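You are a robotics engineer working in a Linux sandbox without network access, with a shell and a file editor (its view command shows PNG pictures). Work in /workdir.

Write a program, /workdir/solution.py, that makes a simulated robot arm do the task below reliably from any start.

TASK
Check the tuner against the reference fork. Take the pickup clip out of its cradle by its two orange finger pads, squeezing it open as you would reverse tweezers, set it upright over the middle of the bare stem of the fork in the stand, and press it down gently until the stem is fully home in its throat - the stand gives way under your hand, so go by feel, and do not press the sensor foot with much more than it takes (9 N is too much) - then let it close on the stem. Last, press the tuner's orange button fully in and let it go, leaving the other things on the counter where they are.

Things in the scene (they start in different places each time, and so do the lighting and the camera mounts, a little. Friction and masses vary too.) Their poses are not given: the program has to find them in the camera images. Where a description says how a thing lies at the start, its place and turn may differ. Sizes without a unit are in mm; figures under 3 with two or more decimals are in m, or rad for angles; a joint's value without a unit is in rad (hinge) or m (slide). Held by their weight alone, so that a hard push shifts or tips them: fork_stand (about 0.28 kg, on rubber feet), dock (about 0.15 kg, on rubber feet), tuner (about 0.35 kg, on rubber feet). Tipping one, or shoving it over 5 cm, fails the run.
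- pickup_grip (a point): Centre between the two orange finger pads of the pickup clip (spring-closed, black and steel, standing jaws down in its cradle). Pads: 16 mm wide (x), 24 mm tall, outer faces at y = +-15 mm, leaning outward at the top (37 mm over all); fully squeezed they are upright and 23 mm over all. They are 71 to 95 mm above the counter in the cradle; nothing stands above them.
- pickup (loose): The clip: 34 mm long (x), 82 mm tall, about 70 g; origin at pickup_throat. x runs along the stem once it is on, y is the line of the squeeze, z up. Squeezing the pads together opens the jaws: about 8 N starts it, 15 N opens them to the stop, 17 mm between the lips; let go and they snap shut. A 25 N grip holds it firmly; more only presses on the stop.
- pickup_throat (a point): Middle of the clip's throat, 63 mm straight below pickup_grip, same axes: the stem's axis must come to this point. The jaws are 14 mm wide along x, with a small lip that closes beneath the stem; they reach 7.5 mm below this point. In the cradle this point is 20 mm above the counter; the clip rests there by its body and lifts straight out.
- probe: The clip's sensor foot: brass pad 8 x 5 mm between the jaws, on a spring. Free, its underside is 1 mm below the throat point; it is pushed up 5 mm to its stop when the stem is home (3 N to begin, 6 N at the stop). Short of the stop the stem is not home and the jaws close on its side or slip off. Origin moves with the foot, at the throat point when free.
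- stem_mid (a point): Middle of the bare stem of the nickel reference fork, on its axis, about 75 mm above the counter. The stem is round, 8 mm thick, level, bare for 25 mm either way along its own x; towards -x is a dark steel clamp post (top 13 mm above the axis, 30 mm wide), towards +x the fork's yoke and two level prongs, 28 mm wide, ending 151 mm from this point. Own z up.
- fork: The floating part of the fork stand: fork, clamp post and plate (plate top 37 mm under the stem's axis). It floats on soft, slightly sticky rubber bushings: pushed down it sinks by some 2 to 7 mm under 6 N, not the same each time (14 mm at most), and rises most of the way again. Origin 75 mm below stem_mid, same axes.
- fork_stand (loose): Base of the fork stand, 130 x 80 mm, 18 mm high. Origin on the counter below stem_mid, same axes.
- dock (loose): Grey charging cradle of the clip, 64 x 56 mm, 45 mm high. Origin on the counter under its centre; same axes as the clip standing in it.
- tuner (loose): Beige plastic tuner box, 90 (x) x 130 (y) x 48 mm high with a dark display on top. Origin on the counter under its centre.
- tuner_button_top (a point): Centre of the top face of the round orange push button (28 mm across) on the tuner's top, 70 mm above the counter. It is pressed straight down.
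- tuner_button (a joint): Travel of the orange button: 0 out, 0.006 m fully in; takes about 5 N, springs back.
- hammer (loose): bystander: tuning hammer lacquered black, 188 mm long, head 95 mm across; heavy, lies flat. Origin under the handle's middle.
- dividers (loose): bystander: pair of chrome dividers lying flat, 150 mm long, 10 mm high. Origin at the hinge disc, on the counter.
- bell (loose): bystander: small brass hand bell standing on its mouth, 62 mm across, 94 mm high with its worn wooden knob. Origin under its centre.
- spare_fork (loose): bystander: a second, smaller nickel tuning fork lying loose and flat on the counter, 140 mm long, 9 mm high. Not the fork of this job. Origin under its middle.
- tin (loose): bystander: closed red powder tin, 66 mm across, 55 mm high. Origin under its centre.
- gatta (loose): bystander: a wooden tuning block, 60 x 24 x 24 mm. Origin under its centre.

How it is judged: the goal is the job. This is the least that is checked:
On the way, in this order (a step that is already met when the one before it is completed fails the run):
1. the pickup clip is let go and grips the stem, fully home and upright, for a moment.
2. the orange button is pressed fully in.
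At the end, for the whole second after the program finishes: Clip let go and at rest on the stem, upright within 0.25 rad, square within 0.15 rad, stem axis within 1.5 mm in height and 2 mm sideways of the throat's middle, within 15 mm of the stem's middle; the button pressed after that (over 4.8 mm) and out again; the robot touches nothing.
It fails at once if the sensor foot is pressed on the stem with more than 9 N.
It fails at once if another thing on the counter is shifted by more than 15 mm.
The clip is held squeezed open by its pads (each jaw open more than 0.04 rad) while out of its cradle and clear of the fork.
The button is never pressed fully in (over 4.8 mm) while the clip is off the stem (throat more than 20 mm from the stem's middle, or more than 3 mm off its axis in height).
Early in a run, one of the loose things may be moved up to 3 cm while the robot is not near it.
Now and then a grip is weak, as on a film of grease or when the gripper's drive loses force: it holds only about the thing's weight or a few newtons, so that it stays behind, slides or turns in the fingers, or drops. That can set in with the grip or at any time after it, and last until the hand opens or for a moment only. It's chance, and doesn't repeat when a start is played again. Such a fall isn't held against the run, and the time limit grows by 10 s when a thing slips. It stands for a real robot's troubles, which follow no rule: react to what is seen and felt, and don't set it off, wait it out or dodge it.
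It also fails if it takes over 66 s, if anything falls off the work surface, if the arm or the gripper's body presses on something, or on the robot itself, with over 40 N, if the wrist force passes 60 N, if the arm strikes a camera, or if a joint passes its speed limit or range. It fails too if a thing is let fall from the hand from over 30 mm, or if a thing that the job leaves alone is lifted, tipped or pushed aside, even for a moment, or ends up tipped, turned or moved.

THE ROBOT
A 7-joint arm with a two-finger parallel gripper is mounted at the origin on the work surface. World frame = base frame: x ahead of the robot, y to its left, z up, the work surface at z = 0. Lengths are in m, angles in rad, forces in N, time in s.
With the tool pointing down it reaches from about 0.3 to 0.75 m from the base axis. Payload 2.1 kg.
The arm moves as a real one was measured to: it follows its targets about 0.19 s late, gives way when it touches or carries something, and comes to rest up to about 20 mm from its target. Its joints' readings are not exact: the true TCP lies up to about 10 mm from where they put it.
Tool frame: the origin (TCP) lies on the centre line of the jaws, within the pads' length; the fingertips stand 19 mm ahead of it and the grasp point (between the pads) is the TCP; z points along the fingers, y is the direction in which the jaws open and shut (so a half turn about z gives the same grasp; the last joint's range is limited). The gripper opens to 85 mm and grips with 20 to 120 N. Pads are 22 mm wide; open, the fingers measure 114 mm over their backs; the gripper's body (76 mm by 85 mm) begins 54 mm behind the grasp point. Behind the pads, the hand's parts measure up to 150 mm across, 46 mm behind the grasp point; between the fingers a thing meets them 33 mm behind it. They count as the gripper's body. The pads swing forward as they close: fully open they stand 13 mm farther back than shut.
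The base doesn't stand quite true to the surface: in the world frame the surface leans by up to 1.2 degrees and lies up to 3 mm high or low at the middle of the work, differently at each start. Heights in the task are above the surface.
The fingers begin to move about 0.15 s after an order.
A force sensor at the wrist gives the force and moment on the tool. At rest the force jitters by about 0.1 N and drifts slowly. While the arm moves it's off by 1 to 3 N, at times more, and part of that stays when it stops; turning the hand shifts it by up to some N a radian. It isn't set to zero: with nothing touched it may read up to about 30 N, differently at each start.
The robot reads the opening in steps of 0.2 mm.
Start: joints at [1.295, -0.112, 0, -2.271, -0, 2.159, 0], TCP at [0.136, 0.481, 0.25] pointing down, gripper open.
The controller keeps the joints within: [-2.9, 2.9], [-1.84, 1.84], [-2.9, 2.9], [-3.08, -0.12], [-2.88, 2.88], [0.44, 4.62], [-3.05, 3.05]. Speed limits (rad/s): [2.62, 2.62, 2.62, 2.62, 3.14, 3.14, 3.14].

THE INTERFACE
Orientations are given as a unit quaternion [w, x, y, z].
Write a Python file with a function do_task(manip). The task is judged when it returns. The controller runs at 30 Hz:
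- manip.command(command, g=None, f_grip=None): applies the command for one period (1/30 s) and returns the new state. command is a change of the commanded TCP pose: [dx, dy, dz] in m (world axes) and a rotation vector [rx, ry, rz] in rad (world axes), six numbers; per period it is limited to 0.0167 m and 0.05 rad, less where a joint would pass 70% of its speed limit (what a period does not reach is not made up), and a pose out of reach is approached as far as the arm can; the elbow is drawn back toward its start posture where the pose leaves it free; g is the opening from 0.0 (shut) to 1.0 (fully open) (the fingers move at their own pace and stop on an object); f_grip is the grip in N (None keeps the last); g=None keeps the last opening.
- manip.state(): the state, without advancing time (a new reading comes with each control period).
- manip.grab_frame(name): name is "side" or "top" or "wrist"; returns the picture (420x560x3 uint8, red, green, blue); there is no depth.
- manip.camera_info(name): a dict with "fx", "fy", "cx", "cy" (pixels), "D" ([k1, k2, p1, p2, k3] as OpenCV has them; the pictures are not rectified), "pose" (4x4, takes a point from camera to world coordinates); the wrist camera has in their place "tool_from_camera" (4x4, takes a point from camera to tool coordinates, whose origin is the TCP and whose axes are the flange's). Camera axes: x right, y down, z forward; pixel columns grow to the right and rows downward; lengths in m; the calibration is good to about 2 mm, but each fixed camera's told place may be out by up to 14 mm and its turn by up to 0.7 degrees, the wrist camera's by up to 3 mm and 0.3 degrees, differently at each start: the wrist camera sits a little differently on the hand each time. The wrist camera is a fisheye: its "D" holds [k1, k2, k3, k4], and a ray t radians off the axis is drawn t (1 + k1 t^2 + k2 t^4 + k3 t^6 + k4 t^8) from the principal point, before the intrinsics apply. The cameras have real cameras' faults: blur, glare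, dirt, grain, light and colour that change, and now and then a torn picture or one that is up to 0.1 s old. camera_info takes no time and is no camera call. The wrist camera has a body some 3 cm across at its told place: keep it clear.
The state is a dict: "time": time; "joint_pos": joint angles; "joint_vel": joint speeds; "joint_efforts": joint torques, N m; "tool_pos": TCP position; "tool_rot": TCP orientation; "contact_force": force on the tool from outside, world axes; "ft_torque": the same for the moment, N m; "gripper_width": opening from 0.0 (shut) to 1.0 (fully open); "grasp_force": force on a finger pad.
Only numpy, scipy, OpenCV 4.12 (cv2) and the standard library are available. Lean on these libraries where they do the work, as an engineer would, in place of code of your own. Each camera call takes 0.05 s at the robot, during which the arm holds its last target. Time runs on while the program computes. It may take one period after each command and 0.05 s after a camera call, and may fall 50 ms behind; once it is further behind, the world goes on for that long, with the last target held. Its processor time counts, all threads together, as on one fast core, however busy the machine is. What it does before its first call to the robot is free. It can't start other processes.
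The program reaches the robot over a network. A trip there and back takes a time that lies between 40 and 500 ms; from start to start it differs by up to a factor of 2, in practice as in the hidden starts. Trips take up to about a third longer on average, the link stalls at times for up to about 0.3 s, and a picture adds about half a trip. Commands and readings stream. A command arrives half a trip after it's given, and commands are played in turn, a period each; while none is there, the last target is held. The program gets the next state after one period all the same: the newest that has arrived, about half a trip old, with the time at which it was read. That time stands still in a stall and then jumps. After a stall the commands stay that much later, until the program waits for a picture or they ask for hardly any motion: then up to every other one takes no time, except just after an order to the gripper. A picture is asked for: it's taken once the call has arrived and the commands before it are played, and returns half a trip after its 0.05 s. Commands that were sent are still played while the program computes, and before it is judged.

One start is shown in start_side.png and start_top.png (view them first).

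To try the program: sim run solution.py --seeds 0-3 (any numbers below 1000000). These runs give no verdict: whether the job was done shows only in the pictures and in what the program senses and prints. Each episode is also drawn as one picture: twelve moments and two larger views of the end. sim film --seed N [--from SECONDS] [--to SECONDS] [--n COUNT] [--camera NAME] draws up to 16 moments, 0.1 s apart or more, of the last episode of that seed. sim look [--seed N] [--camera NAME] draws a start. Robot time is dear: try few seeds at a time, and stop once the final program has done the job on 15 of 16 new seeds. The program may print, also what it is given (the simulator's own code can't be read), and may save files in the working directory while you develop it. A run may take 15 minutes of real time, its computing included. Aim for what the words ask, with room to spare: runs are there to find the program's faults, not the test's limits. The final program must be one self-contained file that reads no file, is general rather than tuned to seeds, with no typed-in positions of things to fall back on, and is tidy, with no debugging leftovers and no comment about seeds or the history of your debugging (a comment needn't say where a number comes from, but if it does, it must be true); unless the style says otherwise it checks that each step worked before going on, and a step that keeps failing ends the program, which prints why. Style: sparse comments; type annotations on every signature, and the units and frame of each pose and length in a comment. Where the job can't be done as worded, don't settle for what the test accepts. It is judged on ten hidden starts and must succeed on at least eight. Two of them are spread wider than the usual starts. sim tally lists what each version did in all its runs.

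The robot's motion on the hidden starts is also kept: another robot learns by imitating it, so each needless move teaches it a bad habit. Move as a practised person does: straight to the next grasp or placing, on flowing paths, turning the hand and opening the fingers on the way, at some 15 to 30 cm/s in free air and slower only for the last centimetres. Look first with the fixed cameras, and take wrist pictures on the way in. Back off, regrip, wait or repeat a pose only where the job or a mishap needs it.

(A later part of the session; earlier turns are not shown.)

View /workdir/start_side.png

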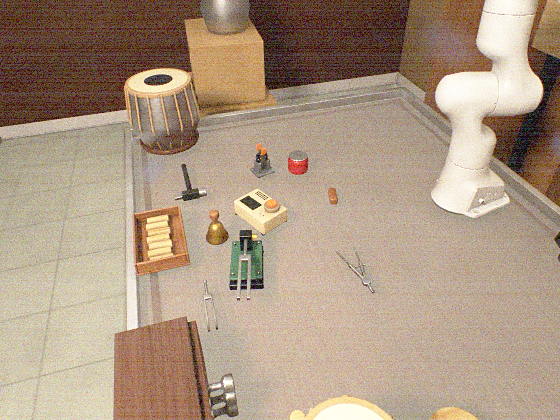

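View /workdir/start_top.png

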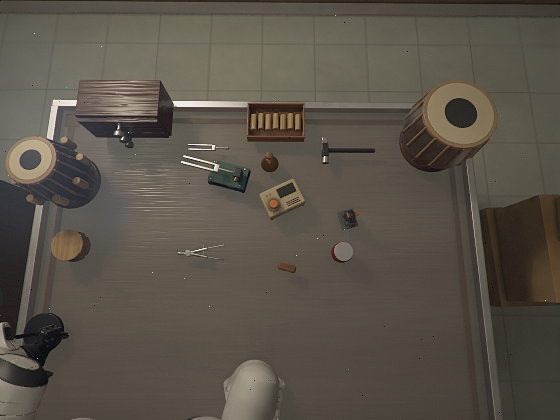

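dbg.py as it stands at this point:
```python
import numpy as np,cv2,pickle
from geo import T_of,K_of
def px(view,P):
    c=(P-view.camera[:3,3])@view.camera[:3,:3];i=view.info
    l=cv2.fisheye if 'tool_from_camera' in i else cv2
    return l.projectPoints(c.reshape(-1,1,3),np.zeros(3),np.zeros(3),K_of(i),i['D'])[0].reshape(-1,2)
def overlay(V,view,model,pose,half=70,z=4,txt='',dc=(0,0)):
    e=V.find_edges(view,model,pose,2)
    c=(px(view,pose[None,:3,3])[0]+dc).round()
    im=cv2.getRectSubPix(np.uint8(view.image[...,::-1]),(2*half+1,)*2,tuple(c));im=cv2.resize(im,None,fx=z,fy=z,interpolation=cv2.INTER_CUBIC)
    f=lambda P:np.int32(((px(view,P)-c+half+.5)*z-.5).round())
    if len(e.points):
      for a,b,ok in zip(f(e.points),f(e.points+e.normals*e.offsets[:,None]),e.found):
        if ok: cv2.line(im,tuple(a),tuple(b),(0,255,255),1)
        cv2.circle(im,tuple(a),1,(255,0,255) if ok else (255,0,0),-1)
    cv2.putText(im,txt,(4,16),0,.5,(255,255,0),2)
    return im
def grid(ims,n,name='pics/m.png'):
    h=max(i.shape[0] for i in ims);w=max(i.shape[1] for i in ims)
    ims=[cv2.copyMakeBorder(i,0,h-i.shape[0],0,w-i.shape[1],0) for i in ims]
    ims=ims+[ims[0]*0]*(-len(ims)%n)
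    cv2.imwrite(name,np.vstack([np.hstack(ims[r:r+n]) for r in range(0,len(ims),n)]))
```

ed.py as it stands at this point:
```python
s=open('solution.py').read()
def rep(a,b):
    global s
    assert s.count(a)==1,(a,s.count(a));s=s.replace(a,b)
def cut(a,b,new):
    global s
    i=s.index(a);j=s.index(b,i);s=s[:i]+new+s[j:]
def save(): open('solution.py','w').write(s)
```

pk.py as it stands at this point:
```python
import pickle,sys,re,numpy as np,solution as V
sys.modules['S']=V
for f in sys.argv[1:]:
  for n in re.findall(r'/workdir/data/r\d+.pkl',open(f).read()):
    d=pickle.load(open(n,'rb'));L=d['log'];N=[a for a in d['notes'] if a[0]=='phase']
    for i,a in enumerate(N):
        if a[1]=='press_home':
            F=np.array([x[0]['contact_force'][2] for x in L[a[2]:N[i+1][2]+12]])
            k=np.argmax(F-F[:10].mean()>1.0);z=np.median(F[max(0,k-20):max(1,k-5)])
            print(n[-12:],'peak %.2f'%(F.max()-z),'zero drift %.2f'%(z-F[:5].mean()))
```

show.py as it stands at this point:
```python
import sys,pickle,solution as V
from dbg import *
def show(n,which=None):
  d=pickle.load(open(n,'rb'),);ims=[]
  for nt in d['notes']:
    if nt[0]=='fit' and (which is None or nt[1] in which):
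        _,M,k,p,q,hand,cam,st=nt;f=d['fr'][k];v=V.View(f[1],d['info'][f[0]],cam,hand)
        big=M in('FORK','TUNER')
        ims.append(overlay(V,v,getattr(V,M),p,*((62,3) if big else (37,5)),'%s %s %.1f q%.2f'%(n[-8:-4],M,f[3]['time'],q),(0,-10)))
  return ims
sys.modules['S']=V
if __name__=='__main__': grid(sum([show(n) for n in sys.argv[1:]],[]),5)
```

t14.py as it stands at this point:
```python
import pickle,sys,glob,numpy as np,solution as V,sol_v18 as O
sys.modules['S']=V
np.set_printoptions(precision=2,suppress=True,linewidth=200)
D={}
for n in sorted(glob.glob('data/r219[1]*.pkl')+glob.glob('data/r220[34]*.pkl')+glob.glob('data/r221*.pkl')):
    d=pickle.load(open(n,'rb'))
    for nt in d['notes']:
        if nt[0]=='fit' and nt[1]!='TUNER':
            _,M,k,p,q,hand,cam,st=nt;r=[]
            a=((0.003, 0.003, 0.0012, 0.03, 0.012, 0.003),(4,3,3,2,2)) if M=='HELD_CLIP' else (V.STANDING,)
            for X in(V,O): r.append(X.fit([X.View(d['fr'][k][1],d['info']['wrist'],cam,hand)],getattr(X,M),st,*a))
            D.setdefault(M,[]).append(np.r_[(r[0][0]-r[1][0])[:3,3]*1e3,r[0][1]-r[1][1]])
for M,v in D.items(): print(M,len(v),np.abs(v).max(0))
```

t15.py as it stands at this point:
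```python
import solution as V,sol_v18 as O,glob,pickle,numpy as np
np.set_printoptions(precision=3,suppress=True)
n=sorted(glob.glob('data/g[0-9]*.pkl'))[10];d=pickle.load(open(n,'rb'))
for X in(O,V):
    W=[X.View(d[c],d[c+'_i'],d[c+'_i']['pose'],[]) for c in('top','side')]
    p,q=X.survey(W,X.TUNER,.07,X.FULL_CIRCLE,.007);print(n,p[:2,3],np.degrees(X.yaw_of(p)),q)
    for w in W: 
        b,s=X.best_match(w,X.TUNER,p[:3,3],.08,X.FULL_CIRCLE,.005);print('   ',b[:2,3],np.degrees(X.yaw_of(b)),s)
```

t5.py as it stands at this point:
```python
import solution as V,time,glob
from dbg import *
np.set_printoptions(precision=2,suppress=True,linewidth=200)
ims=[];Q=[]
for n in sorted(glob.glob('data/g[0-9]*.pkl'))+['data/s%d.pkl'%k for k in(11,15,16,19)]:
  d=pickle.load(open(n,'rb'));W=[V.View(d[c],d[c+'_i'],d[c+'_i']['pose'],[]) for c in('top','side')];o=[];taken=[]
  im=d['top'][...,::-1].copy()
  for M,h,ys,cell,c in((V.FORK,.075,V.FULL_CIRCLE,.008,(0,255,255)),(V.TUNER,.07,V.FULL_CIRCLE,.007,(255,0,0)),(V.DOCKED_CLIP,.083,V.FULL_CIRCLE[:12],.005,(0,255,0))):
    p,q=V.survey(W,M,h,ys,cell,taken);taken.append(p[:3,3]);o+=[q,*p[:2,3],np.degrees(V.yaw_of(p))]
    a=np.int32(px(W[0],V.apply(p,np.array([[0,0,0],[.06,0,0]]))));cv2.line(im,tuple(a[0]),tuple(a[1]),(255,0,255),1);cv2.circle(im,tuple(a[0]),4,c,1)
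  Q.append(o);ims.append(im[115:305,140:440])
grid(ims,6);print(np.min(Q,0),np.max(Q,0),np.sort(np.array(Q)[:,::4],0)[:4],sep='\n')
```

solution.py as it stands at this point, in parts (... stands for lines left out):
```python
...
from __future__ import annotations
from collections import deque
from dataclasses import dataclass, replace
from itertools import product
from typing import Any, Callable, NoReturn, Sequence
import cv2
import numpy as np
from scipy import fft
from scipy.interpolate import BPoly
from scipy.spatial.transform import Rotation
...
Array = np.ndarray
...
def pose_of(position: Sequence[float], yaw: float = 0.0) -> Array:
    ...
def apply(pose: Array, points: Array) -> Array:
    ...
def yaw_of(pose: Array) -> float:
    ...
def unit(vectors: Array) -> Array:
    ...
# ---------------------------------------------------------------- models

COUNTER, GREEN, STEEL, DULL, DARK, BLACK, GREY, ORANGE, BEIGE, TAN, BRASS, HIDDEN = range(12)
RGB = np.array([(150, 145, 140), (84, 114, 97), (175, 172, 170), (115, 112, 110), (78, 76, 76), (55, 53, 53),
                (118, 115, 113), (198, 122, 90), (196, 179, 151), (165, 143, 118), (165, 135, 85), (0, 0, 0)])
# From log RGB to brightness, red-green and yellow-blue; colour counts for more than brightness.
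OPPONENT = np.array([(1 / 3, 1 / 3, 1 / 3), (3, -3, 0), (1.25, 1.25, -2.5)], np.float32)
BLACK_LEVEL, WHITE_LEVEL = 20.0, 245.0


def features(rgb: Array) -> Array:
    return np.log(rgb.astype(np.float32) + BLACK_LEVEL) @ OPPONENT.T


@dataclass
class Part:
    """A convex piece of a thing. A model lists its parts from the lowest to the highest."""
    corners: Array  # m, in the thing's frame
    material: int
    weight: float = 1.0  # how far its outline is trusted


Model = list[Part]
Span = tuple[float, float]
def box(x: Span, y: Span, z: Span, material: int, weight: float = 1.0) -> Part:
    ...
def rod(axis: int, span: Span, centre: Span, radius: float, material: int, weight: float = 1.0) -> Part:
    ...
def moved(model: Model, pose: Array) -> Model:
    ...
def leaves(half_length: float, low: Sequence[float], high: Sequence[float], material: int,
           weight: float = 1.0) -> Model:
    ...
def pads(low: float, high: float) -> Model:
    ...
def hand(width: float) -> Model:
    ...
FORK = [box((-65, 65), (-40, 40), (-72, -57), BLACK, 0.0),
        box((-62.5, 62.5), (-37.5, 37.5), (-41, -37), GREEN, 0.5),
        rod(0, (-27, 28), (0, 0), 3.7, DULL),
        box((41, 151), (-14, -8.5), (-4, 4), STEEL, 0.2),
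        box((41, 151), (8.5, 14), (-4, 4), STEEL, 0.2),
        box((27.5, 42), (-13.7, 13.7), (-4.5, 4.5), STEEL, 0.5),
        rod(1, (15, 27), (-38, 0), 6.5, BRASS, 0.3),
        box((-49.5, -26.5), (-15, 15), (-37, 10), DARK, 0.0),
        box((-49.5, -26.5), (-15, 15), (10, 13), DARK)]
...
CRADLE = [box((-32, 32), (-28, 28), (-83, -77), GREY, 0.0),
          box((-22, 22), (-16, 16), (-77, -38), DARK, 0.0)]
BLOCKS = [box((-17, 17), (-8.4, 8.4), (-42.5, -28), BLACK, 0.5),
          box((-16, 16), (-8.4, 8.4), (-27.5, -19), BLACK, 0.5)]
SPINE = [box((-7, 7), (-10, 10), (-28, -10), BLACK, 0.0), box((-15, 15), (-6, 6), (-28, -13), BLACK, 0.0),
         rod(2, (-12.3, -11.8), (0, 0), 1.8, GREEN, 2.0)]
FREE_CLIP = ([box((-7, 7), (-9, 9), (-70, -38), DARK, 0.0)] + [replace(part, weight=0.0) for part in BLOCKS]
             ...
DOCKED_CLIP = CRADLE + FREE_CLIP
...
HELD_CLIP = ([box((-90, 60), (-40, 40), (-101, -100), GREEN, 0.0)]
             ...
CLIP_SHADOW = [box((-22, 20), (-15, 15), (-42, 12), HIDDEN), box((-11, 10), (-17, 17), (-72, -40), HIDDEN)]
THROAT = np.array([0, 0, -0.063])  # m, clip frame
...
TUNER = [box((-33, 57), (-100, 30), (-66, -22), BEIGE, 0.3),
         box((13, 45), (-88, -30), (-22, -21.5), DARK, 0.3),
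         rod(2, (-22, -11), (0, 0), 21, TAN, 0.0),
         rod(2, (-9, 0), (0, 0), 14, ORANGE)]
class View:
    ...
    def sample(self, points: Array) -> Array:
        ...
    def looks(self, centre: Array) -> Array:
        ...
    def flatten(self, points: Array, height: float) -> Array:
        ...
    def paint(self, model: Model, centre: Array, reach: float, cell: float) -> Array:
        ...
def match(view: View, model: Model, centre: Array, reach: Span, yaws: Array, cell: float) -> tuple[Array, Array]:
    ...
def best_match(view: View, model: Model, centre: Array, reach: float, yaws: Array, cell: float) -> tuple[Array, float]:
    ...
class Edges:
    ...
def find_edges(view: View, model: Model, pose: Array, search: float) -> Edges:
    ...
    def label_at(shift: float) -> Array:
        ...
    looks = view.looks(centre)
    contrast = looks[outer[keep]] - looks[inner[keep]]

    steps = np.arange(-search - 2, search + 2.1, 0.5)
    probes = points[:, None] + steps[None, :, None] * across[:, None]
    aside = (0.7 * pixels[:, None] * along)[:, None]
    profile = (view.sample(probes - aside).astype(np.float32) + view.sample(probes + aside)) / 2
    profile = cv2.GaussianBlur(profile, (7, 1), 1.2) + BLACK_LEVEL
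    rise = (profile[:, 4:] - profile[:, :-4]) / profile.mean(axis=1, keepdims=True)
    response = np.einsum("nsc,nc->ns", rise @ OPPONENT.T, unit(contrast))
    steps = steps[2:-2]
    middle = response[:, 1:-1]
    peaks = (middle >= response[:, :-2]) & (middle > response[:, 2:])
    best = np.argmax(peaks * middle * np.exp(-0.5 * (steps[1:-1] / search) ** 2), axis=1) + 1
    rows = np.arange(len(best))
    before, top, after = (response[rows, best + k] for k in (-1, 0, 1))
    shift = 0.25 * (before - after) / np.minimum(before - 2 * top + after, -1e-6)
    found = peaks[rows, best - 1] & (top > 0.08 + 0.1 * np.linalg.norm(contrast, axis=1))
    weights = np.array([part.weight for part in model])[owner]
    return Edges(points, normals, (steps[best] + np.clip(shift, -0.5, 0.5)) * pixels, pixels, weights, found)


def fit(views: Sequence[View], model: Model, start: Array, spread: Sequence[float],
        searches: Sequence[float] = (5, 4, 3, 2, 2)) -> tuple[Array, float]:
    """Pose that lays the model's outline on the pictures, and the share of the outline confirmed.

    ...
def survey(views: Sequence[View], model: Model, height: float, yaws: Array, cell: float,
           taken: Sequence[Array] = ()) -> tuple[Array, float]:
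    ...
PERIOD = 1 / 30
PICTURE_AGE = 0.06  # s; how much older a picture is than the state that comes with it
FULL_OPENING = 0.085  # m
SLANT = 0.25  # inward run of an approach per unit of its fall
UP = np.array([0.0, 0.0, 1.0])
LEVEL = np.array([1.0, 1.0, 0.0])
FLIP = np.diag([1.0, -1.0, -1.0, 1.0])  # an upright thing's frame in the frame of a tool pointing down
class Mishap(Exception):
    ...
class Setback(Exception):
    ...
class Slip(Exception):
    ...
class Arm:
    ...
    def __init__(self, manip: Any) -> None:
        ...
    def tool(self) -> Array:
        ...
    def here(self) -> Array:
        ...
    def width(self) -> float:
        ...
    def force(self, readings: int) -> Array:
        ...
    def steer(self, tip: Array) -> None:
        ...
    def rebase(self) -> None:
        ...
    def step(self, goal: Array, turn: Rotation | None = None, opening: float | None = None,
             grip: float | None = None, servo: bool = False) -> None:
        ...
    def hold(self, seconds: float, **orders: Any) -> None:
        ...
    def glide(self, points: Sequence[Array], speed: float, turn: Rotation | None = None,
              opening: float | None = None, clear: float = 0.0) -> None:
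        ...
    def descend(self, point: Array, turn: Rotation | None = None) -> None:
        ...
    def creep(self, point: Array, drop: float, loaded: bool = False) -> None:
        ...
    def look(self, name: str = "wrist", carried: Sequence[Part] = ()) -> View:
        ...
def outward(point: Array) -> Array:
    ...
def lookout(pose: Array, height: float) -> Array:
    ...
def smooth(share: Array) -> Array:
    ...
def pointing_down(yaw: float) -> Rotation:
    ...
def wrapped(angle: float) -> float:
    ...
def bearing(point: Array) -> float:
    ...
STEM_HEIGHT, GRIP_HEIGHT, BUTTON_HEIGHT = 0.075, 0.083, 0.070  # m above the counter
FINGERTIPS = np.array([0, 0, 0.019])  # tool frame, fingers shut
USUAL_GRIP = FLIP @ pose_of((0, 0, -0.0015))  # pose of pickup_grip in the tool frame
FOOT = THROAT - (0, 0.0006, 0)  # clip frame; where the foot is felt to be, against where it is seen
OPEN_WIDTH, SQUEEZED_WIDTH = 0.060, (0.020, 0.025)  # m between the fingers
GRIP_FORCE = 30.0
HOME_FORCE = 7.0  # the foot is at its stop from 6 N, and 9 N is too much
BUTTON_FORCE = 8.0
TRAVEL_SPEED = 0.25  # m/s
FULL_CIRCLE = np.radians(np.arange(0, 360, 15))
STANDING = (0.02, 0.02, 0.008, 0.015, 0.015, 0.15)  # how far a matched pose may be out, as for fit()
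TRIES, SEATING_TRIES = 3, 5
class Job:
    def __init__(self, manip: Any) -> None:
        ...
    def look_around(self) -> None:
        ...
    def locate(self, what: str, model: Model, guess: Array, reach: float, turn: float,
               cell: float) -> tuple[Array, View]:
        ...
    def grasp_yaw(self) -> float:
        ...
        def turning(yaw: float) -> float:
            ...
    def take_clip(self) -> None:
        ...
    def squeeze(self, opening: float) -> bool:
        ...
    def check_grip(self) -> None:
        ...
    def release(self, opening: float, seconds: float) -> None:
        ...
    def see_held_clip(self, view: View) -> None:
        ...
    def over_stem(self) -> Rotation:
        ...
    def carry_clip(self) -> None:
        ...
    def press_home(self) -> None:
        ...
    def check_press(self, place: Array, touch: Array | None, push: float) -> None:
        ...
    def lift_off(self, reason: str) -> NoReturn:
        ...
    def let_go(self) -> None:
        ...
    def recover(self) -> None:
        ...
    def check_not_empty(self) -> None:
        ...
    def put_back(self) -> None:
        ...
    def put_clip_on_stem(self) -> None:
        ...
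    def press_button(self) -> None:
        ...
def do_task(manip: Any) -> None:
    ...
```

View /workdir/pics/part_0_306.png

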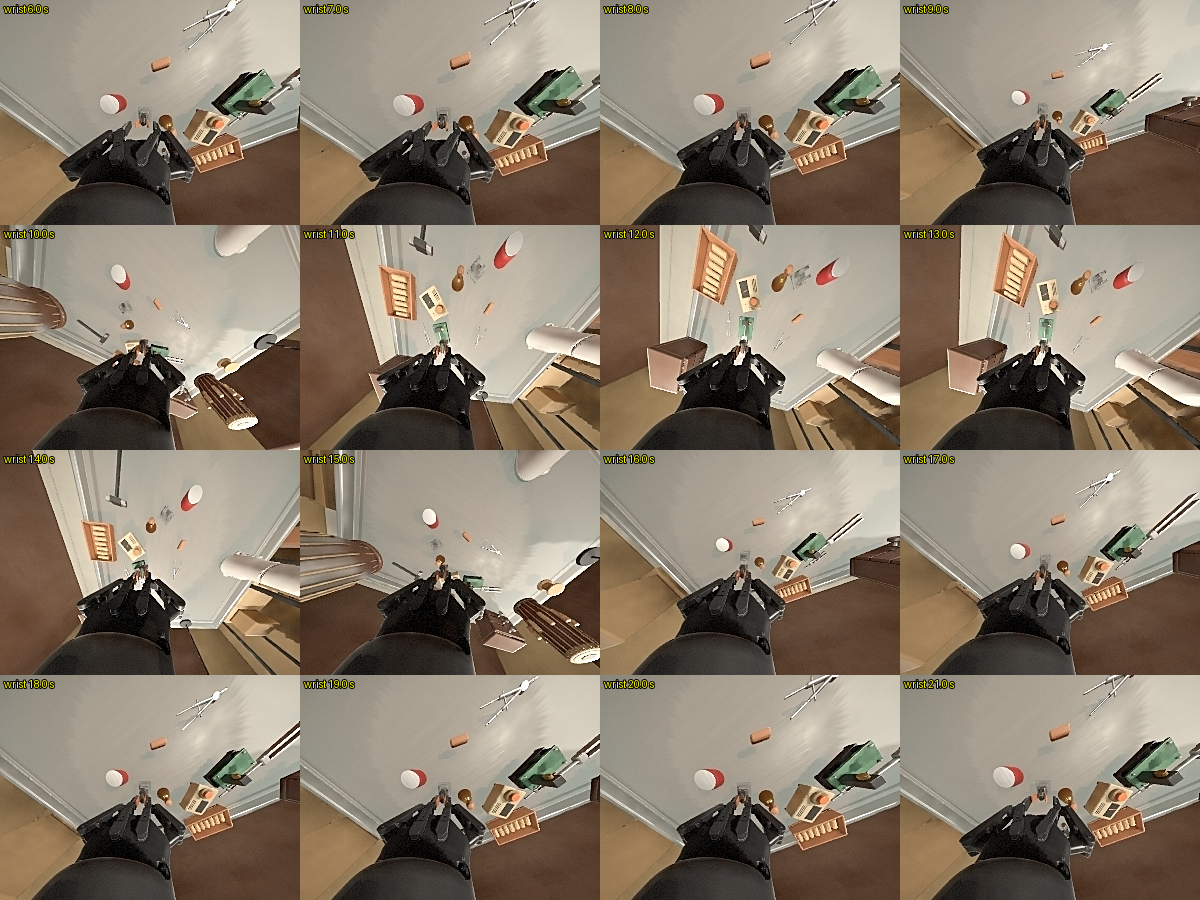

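```bash
cd /workdir && sim run dev.py --seeds 306 > out_r2.txt; cat out_r2.txt >> all.txt; cut -c1-150 out_r2.txt; python3 - <<'EOF'
import re,sys,pickle,numpy as np
sys.path.insert(0,'/workdir')
import solution as V
from dbg import *
sys.modules['S']=V
n=re.findall(r'/workdir/data/r\d+.pkl',open('out_r2.txt').read())[0];d=pickle.load(open(n,'rb'));ims=[];seen=set()
for nt in d['notes']:
    if nt[:2]==('fit','HELD_CLIP') and nt[2] not in seen:
        _,M,k,p,q,hand,cam,st=nt;seen.add(k);f=d['fr'][k];v=V.View(f[1],d['info']['wrist'],cam,hand)
        ims.append(overlay(V,v,V.HELD_CLIP,p,37,6,'%.1f q%.2f'%(f[3]['time'],q),(0,-10)))
grid(ims,4)
EOF
```

View /workdir/pics/m.png

```text
seed 306: ran (42.7 s, 0.42 s of it while the program computed)
  peaks (forces smoothed over 0.04 s; joint_speed as a share of its limit): {'wrist_N': 9.93, 'joint_speed': 0.32}
  printed:
      0.4 look_around done; err [-0.  0.  0.] w 85.1
      4.6   match DOCKED_CLIP [4. 0. 0.] 0.88
      4.6   fit DOCKED_CLIP [ 518.2 -239.1   84.7] -32.6 q0.92 tip in it [ 8.  -2.3 78.9]
      6.1   match DOCKED_CLIP [2. 0. 0.] 0.86
      6.1   fit DOCKED_CLIP [ 520.5 -239.6   84.8] -32.7 q0.83 tip in it [-0.2 -0.8 16.8]
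      7.4 squeeze done; err [1.4 0.7 3.3] w 22.0
      7.4 take_clip done; err [1.4 0.7 3.3] w 22.0
     11.5   match FORK [ 33. -12.   0.] 0.66
     11.5   fit FORK [638.9  83.9  88.5] 113.6 q0.73 tip in it [23.8  6.4 71.8]
     11.5   held [-0.8 -1.   2.1] pitch -0.1 throat [-0.7 -3.5 65.1] q0.13
     11.5   held [ 3.3 -1.6 -0.4] pitch -9.4 throat [13.6 -3.5 61.8] q0.10
     11.5   held [-0.7 -0.4  2.2] pitch 1.6 throat [-2.4  0.2 65.2] q0.12
     11.5   held [-0.7 -0.3  3.3] pitch 12.5 throat [-14.4   0.1  64.8] q0.13
     11.5   held [ 2.1 -0.2  4.2] pitch -9.9 throat [13.  -0.5 66.3] q0.13
     11.5   held [ 1.3 -0.1  4.5] pitch -1.4 throat [ 2.8 -0.4 67.5] q0.11
     11.5   held [0.5 0.1 5.4] pitch 13.1 throat [-13.9   0.4  66.7] q0.12
     11.5   held [-0.1  0.5  8.8] pitch -11.0 throat [12.   0.5 70.7] q0.13
     11.5   held [2.3 0.5 7.4] pitch 3.8 throat [-1.8  1.2 70.3] q0.14
     11.5   held [1.6 0.5 7.2] pitch 14.6 throat [-14.5   0.7  68.1] q0.11
     11.5   held [ 0.   0.  17.5] pitch -11.4 throat [12.5  0.  79.2] q0.00
     11.5   held [4.3 1.  9.7] pitch 2.5 throat [ 1.6  1.7 72.7] q0.14
     11.5   held [3.4 0.9 9.7] pitch 13.3 throat [-11.2   0.9  71. ] q0.11
     11.5 carry_clip RAISED Slip('the clip is not seen in its place between the fingers')
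    The clip slipped: the clip is not seen in its place between the fingers.
     19.4 put_back done; err [ 0.2  0.1 14. ] w 22.0
     19.9 recover done; err [ 1.  -0.3 11.4] w 29.1
     21.0   match DOCKED_CLIP [ 2. -4.  0.] 0.88
     21.0   fit DOCKED_CLIP [ 520.6 -241.8   91.5] -32.2 q0.72 tip in it [21.7  7.2 62.1]
     22.4   match DOCKED_CLIP [-1.  3.  0.] 0.84
     22.4   fit DOCKED_CLIP [ 521.2 -240.9   85.3] -32.9 q0.82 tip in it [ 2.   1.2 23. ]
     23.9 squeeze done; err [0.9 0.  4.1] w 21.9
     23.9 take_clip done; err [0.9 0.  4.1] w 21.9
     27.8   match FORK [ 0. -3.  0.] 0.69
     27.8   fit FORK [639.3  81.8  85.7] 113.3 q0.84 tip in it [  1.  -20.5  87.6]
     27.8   held [ 0.3 -0.4  2.7] pitch -0.1 throat [ 0.4 -0.2 65.7] q0.82
     29.4   match FORK [-2.  0.  0.] 0.50
     29.4   fit FORK [637.8  83.4  85.1] 112.3 q0.91 tip in it [-3.5 -1.9 21. ]
     29.4   held [ 0.1 -0.4  2.5] pitch -0.3 throat [ 0.5 -0.5 65.5] q0.76
     29.4 carry_clip done; err [0. 0. 0.] w 21.9
     34.5 press_home done; err [ 0.1  0.4 16.8] w 21.9
     35.8   fit FORK [637.3  83.1  82.5] 112.3 q0.61 tip in it [ -3.5  -5.6 110.1]
     35.8   match FREE_CLIP [ 2. -2.  0.] 0.79
     35.8   SEAT [-1.7 -1.5 -2. ] q0.92
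     35.8 let_go done; err [ 2.8 -0.3 -6. ] w 59.9
     35.8 put_clip_on_stem done; err [ 2.8 -0.3 -6. ] w 59.9
     37.1   match TUNER [9. 6. 0.] 0.63
     37.1   fit TUNER [657.5 -39.8  65.6] 39.1 q0.47 tip in it [ -2.5 -10.9  78.4]
     37.4   match TUNER [ 9. -3.  0.] 0.79
     37.4   fit TUNER [658.3 -43.7  72.5] 40.1 q0.63 tip in it [-0.6 -8.4 72.5]
     40.7 press_button done; err [  4.2   0.8 -31.3] w 0.0
    /workdir/data/r2217105.pkl
seed 306 drawn, picture: /workdir/pics/film_121_306.png
1 run
```

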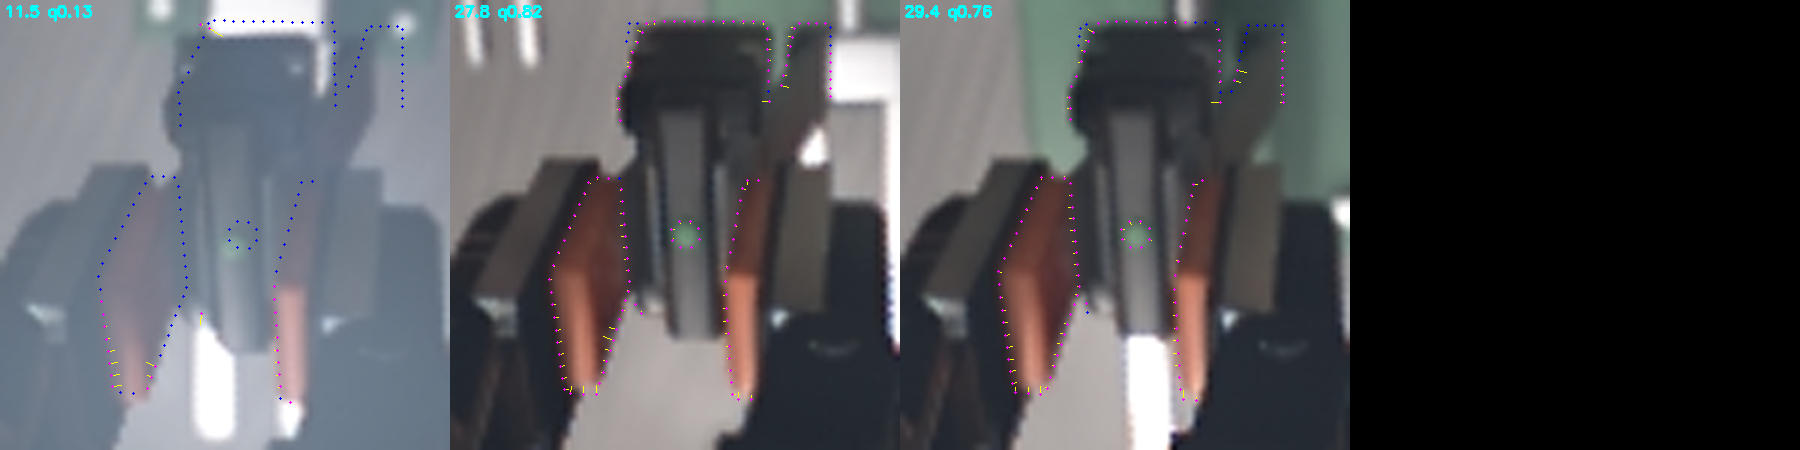

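```bash
cd /workdir && cp solution.py sol_v19.py && cat > e_y.py <<'EOF'
from ed import *
rep('''    profile = cv2.GaussianBlur(profile, (7, 1), 1.2) + BLACK_LEVEL
''','''    glare = np.maximum(np.percentile(profile, 3, axis=(0, 1)) - RGB[BLACK], 0).astype(np.float32)
    profile = np.maximum(cv2.GaussianBlur(profile, (7, 1), 1.2) - glare, 0) + BLACK_LEVEL
''')
save()
EOF
python3 e_y.py; cat > t17.py <<'EOF'
import pickle,sys,glob,importlib,numpy as np,sol_v19 as O
V=importlib.import_module(sys.argv[1]);sys.modules['S']=V
np.set_printoptions(precision=2,suppress=True,linewidth=200)
D={};G=[]
for n in sorted(glob.glob('data/r219[1]*.pkl')+glob.glob('data/r220[34]*.pkl')+glob.glob('data/r221*.pkl')):
    d=pickle.load(open(n,'rb'));seen=set()
    for nt in d['notes']:
        if nt[0]=='fit' and nt[1:3] not in seen:
            _,M,k,p,q,hand,cam,st=nt;r=[];seen.add((M,k));im=d['fr'][k][1]
            a=((0.003, 0.003, 0.0012, 0.03, 0.012, 0.003),(4,3,3,2,2)) if M=='HELD_CLIP' else (V.STANDING,)
            F=lambda X,im:X.fit([X.View(im,d['info']['wrist'],cam,hand)],getattr(X,M),st,*a)
            r=[F(V,im),F(O,im)];pt=V.THROAT if M=='HELD_CLIP' else np.zeros(3)
            if r[1][1]<.3: print(n,M,'was %.2f now %.2f'%(r[1][1],r[0][1]),V.apply(r[0][0],pt)*1e3);continue
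            hazy=np.uint8(np.clip(((im/255.)**2.2*.55+(np.array([95,108,122])/255)**2.2)**(1/2.2)*255,0,255));h=F(V,hazy);h0=F(O,hazy)
            D.setdefault(M,[]).append(np.r_[(V.apply(r[0][0],pt)-V.apply(r[1][0],pt))*1e3,r[0][1]-r[1][1],(V.apply(h[0],pt)-V.apply(r[1][0],pt))*1e3,h[1],h0[1]])
for M,v in D.items(): v=np.array(v);print(M,len(v),'change',np.abs(v[:,:4]).max(0),'| hazy err',np.abs(v[:,4:7]).mean(0),np.abs(v[:,4:7]).max(0),'q',np.percentile(v[:,7],[0,10,50]),'old q',np.percentile(v[:,8],[0,10,50]))
EOF
python3 t17.py solution; sed 's/ - RGB\[BLACK\], 0)/ - 30, 0)/' solution.py > sv.py; python3 t17.py sv
```

```text
data/r2210353.pkl TUNER was 0.09 now 0.10 [ 346.86 -172.79   53.57]
data/r2210353.pkl TUNER was 0.09 now 0.09 [ 347.56 -174.43   55.84]
data/r2210353.pkl TUNER was 0.07 now 0.07 [ 348.26 -174.29   56.66]
data/r2217105.pkl HELD_CLIP was 0.13 now 0.40 [  1.3   -0.42 -65.61]
DOCKED_CLIP 41 change [0.43 0.36 1.81 0.03] | hazy err [0.79 0.51 1.62] [8.37 3.76 7.64] q [0.   0.28 0.53] old q [0.   0.   0.42]
FORK 61 change [0.15 0.18 0.85 0.08] | hazy err [0.91 1.1  2.63] [ 7.24  6.54 16.61] q [0.   0.04 0.42] old q [0.   0.02 0.21]
HELD_CLIP 40 change [0.07 0.02 0.11 0.01] | hazy err [0.78 0.67 0.71] [2.25 2.3  1.8 ] q [0.   0.   0.33] old q [0.   0.   0.17]
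FREE_CLIP 19 change [0.02 0.07 0.09 0.03] | hazy err [0.28 0.57 1.63] [0.77 1.7  3.6 ] q [0.19 0.28 0.78] old q [0.   0.16 0.59]
TUNER 22 change [2.   0.78 5.77 0.17] | hazy err [1.14 0.62 3.86] [3.2  1.95 8.48] q [0.41 0.45 0.56] old q [0.39 0.45 0.54]
data/r2210353.pkl TUNER was 0.09 now 0.10 [ 347.02 -172.98   52.99]
data/r2210353.pkl TUNER was 0.09 now 0.08 [ 347.94 -174.3    53.68]
data/r2210353.pkl TUNER was 0.07 now 0.11 [ 349.58 -174.71   56.76]
data/r2217105.pkl HELD_CLIP was 0.13 now 0.53 [  1.4   -0.42 -65.51]
DOCKED_CLIP 41 change [0.42 0.32 1.74 0.09] | hazy err [0.96 0.44 1.67] [14.54  2.11 12.32] q [0.   0.33 0.64] old q [0.   0.   0.42]
FORK 61 change [0.25 0.2  0.81 0.11] | hazy err [0.38 0.8  2.  ] [ 4.02  4.   13.2 ] q [0.04 0.21 0.57] old q [0.   0.02 0.21]
HELD_CLIP 40 change [0.19 0.08 0.14 0.06] | hazy err [0.75 0.66 0.62] [2.62 4.49 2.02] q [0.   0.04 0.41] old q [0.   0.   0.17]
FREE_CLIP 19 change [0.09 0.09 0.22 0.04] | hazy err [0.27 0.51 1.38] [0.87 1.22 3.35] q [0.32 0.47 0.8 ] old q [0.   0.16 0.59]
TUNER 22 change [2.81 0.93 7.73 0.17] | hazy err [1.1  0.58 3.77] [3.16 1.8  8.76] q [0.42 0.45 0.58] old q [0.39 0.45 0.54]
```

```bash
cd /workdir && python3 - <<'EOF'
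s=open('sol_v19.py').read()
old="    profile = cv2.GaussianBlur(profile, (7, 1), 1.2) + BLACK_LEVEL\n"
for nm,ref in(('sa',55),('sb',40)):
    open(nm+'.py','w').write(s.replace(old,f'''    light = cv2.GaussianBlur(profile, (7, 1), 1.2) ** 2.2
    glare = np.maximum(np.percentile(light, 3, axis=(0, 1)) - {ref} ** 2.2, 0)
    profile = np.maximum(light - glare, 20 ** 2.2) ** (1 / 2.2) + BLACK_LEVEL
''').replace("np.maximum(light - glare, 20 ** 2.2)","np.maximum(light - glare, np.minimum(light,25 ** 2.2))"))
EOF
for v in sa sb; do python3 t17.py $v | grep -v 2210353; done
python3 - <<'EOF'
import pickle,sys,cv2,numpy as np,solution as V
sys.modules['S']=V
d=pickle.load(open('/workdir/data/r2217105.pkl','rb'))
ks=[n[2] for n in d['notes'] if n[:2]==('match','FORK')]
cv2.imwrite('/workdir/pics/m.png',np.hstack([d['fr'][k][1] for k in ks])[:,:,::-1])
EOF
```

View /workdir/pics/m.png

```text
data/r2217105.pkl HELD_CLIP was 0.13 now 0.65 [  1.63  -0.87 -65.66]
DOCKED_CLIP 41 change [0.35 0.25 1.29 0.09] | hazy err [0.33 0.24 0.76] [1.55 1.97 5.26] q [0.12 0.45 0.75] old q [0.   0.   0.42]
FORK 61 change [0.27 0.21 0.9  0.09] | hazy err [0.3  0.35 1.01] [2.61 2.05 8.68] q [0.05 0.25 0.6 ] old q [0.   0.02 0.21]
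HELD_CLIP 40 change [0.11 0.18 0.08 0.04] | hazy err [0.57 0.41 0.59] [2.25 2.3  1.95] q [0.   0.08 0.52] old q [0.   0.   0.17]
FREE_CLIP 19 change [0.03 0.1  0.1  0.04] | hazy err [0.16 0.28 0.72] [0.62 0.71 2.22] q [0.47 0.6  0.84] old q [0.   0.16 0.59]
TUNER 22 change [1.93 1.9  6.   0.25] | hazy err [0.74 0.43 2.43] [2.3  1.69 6.93] q [0.51 0.58 0.7 ] old q [0.39 0.45 0.54]
data/r2217105.pkl HELD_CLIP was 0.13 now 0.81 [  1.72  -0.85 -65.63]
DOCKED_CLIP 41 change [0.55 0.34 2.36 0.09] | hazy err [0.25 0.18 0.63] [1.25 1.27 3.31] q [0.33 0.55 0.81] old q [0.   0.   0.42]
FORK 61 change [0.31 0.42 1.26 0.16] | hazy err [0.15 0.19 0.6 ] [0.78 1.22 3.49] q [0.22 0.49 0.69] old q [0.   0.02 0.21]
HELD_CLIP 40 change [0.39 0.18 0.16 0.04] | hazy err [0.33 0.25 0.46] [1.24 1.95 1.2 ] q [0.15 0.33 0.63] old q [0.   0.   0.17]
FREE_CLIP 19 change [0.04 0.14 0.13 0.05] | hazy err [0.11 0.2  0.43] [0.38 0.56 1.18] q [0.55 0.79 0.88] old q [0.   0.16 0.59]
TUNER 22 change [1.73 1.84 5.55 0.29] | hazy err [0.52 0.33 1.75] [1.65 1.78 5.47] q [0.5  0.63 0.74] old q [0.39 0.45 0.54]
```

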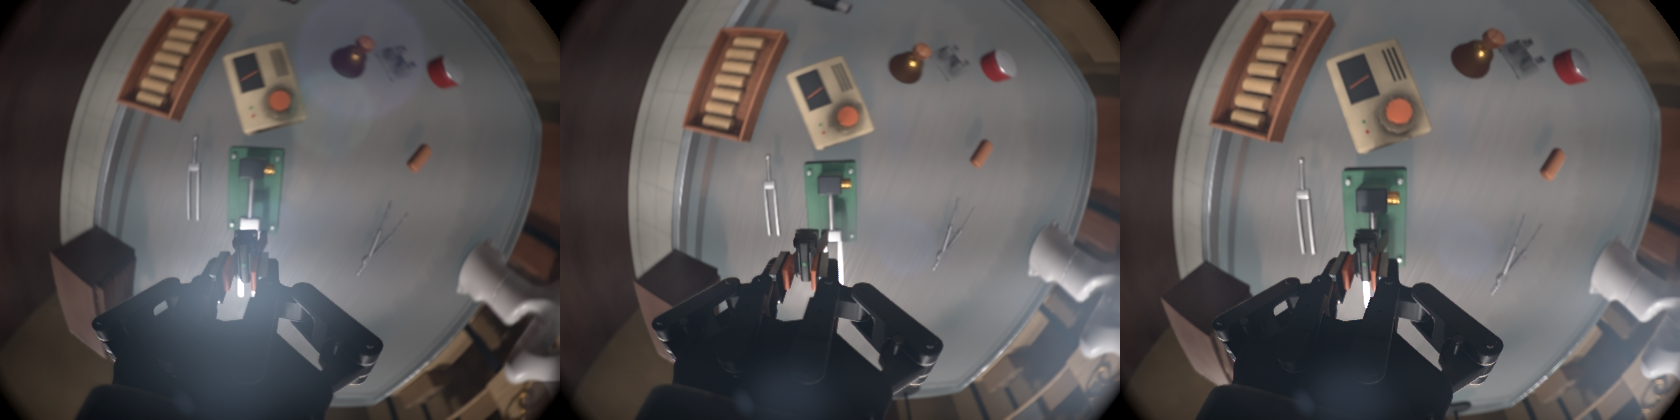

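```bash
cd /workdir && cp sol_v19.py solution.py && cat > e_z.py <<'EOF'
from ed import *
rep('''    profile = cv2.GaussianBlur(profile, (7, 1), 1.2) + BLACK_LEVEL
''','''    profile = without_glare(cv2.GaussianBlur(profile, (7, 1), 1.2)) + BLACK_LEVEL
''')
rep('''OPPONENT.T


@dataclass
class Part''','''OPPONENT.T


def without_glare(rgb: Array) -> Array:
    """Takes off the veil of light that keeps the darkest pixels from being dark."""
    light = rgb ** GAMMA
    veil = np.maximum(np.percentile(light, 3, axis=(0, 1)) - 40 ** GAMMA, 0)
    return np.maximum(light - veil, np.minimum(light, 25 ** GAMMA)) ** (1 / GAMMA)


@dataclass
class Part''')
rep('BLACK_LEVEL, WHITE_LEVEL = 20.0, 245.0','BLACK_LEVEL, WHITE_LEVEL, GAMMA = 20.0, 245.0, 2.2')
save()
EOF
python3 e_z.py; python3 t12.py solution; python3 t17.py solution | grep -v 2210353; cat > t18.py <<'EOF'
import solution as V,sol_v19 as O,glob,pickle,numpy as np
np.set_printoptions(precision=3,suppress=True);R=[]
for n in sorted(glob.glob('data/g[0-9]*.pkl'))+['data/s%d.pkl'%k for k in(11,15,16,19)]:
    d=pickle.load(open(n,'rb'));o=[]
    for X in(O,V):
        W=[X.View(d[c],d[c+'_i'],d[c+'_i']['pose'],[]) for c in('top','side')];t=[];q=[]
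        for M,h,ys,cell in((X.FORK,.075,X.FULL_CIRCLE,.008),(X.TUNER,.07,X.FULL_CIRCLE,.007),(X.DOCKED_CLIP,.083,X.FULL_CIRCLE[:12],.005)):
            p,s=X.survey(W,M,h,ys,cell,t);t.append(p[:3,3]);q.append(s)
        o.append((np.array(t),q))
    R.append(np.r_[np.linalg.norm(o[0][0]-o[1][0],axis=1),o[1][1]])
print(np.max(R,0)[:3],np.min(R,0)[3:])
EOF
python3 t18.py
```

```text
0 1 {'TUNER': '113111121111111221', 'FORK': '121111111111111111', 'DOCKED_CLIP': '111111111111111131'} 52 ms
170 (1, 1, 1) {'TUNER': '1231111111111113-1', 'FORK': '121111111111111121', 'DOCKED_CLIP': '111111111111111131'} 65 ms
190 (1.12, 0.95, 0.92) {'TUNER': '233222231212321322', 'FORK': '121111111111111111', 'DOCKED_CLIP': '22211211111111112X'} 76 ms
190 (0.9, 1, 1.12) {'TUNER': '1211111111111112-1', 'FORK': '121211111111111121', 'DOCKED_CLIP': '112111111111111131'} 60 ms
215 (1.05, 1, 0.92) {'TUNER': '2332131-2112231333', 'FORK': '121112111111111111', 'DOCKED_CLIP': '12X11212112111112X'} 84 ms
data/r2217105.pkl HELD_CLIP was 0.13 now 0.81 [  1.72  -0.85 -65.63]
DOCKED_CLIP 41 change [0.55 0.34 2.36 0.09] | hazy err [0.25 0.18 0.63] [1.25 1.27 3.31] q [0.33 0.55 0.81] old q [0.   0.   0.42]
FORK 61 change [0.31 0.42 1.26 0.16] | hazy err [0.15 0.19 0.6 ] [0.78 1.22 3.49] q [0.22 0.49 0.69] old q [0.   0.02 0.21]
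HELD_CLIP 40 change [0.39 0.18 0.16 0.04] | hazy err [0.33 0.25 0.46] [1.24 1.95 1.2 ] q [0.15 0.33 0.63] old q [0.   0.   0.17]
FREE_CLIP 19 change [0.04 0.14 0.13 0.05] | hazy err [0.11 0.2  0.43] [0.38 0.56 1.18] q [0.55 0.79 0.88] old q [0.   0.16 0.59]
TUNER 22 change [1.73 1.84 5.55 0.29] | hazy err [0.52 0.33 1.75] [1.65 1.78 5.47] q [0.5  0.63 0.74] old q [0.39 0.45 0.54]
[0. 0. 0.] [0.851 0.754 1.03 ]
```

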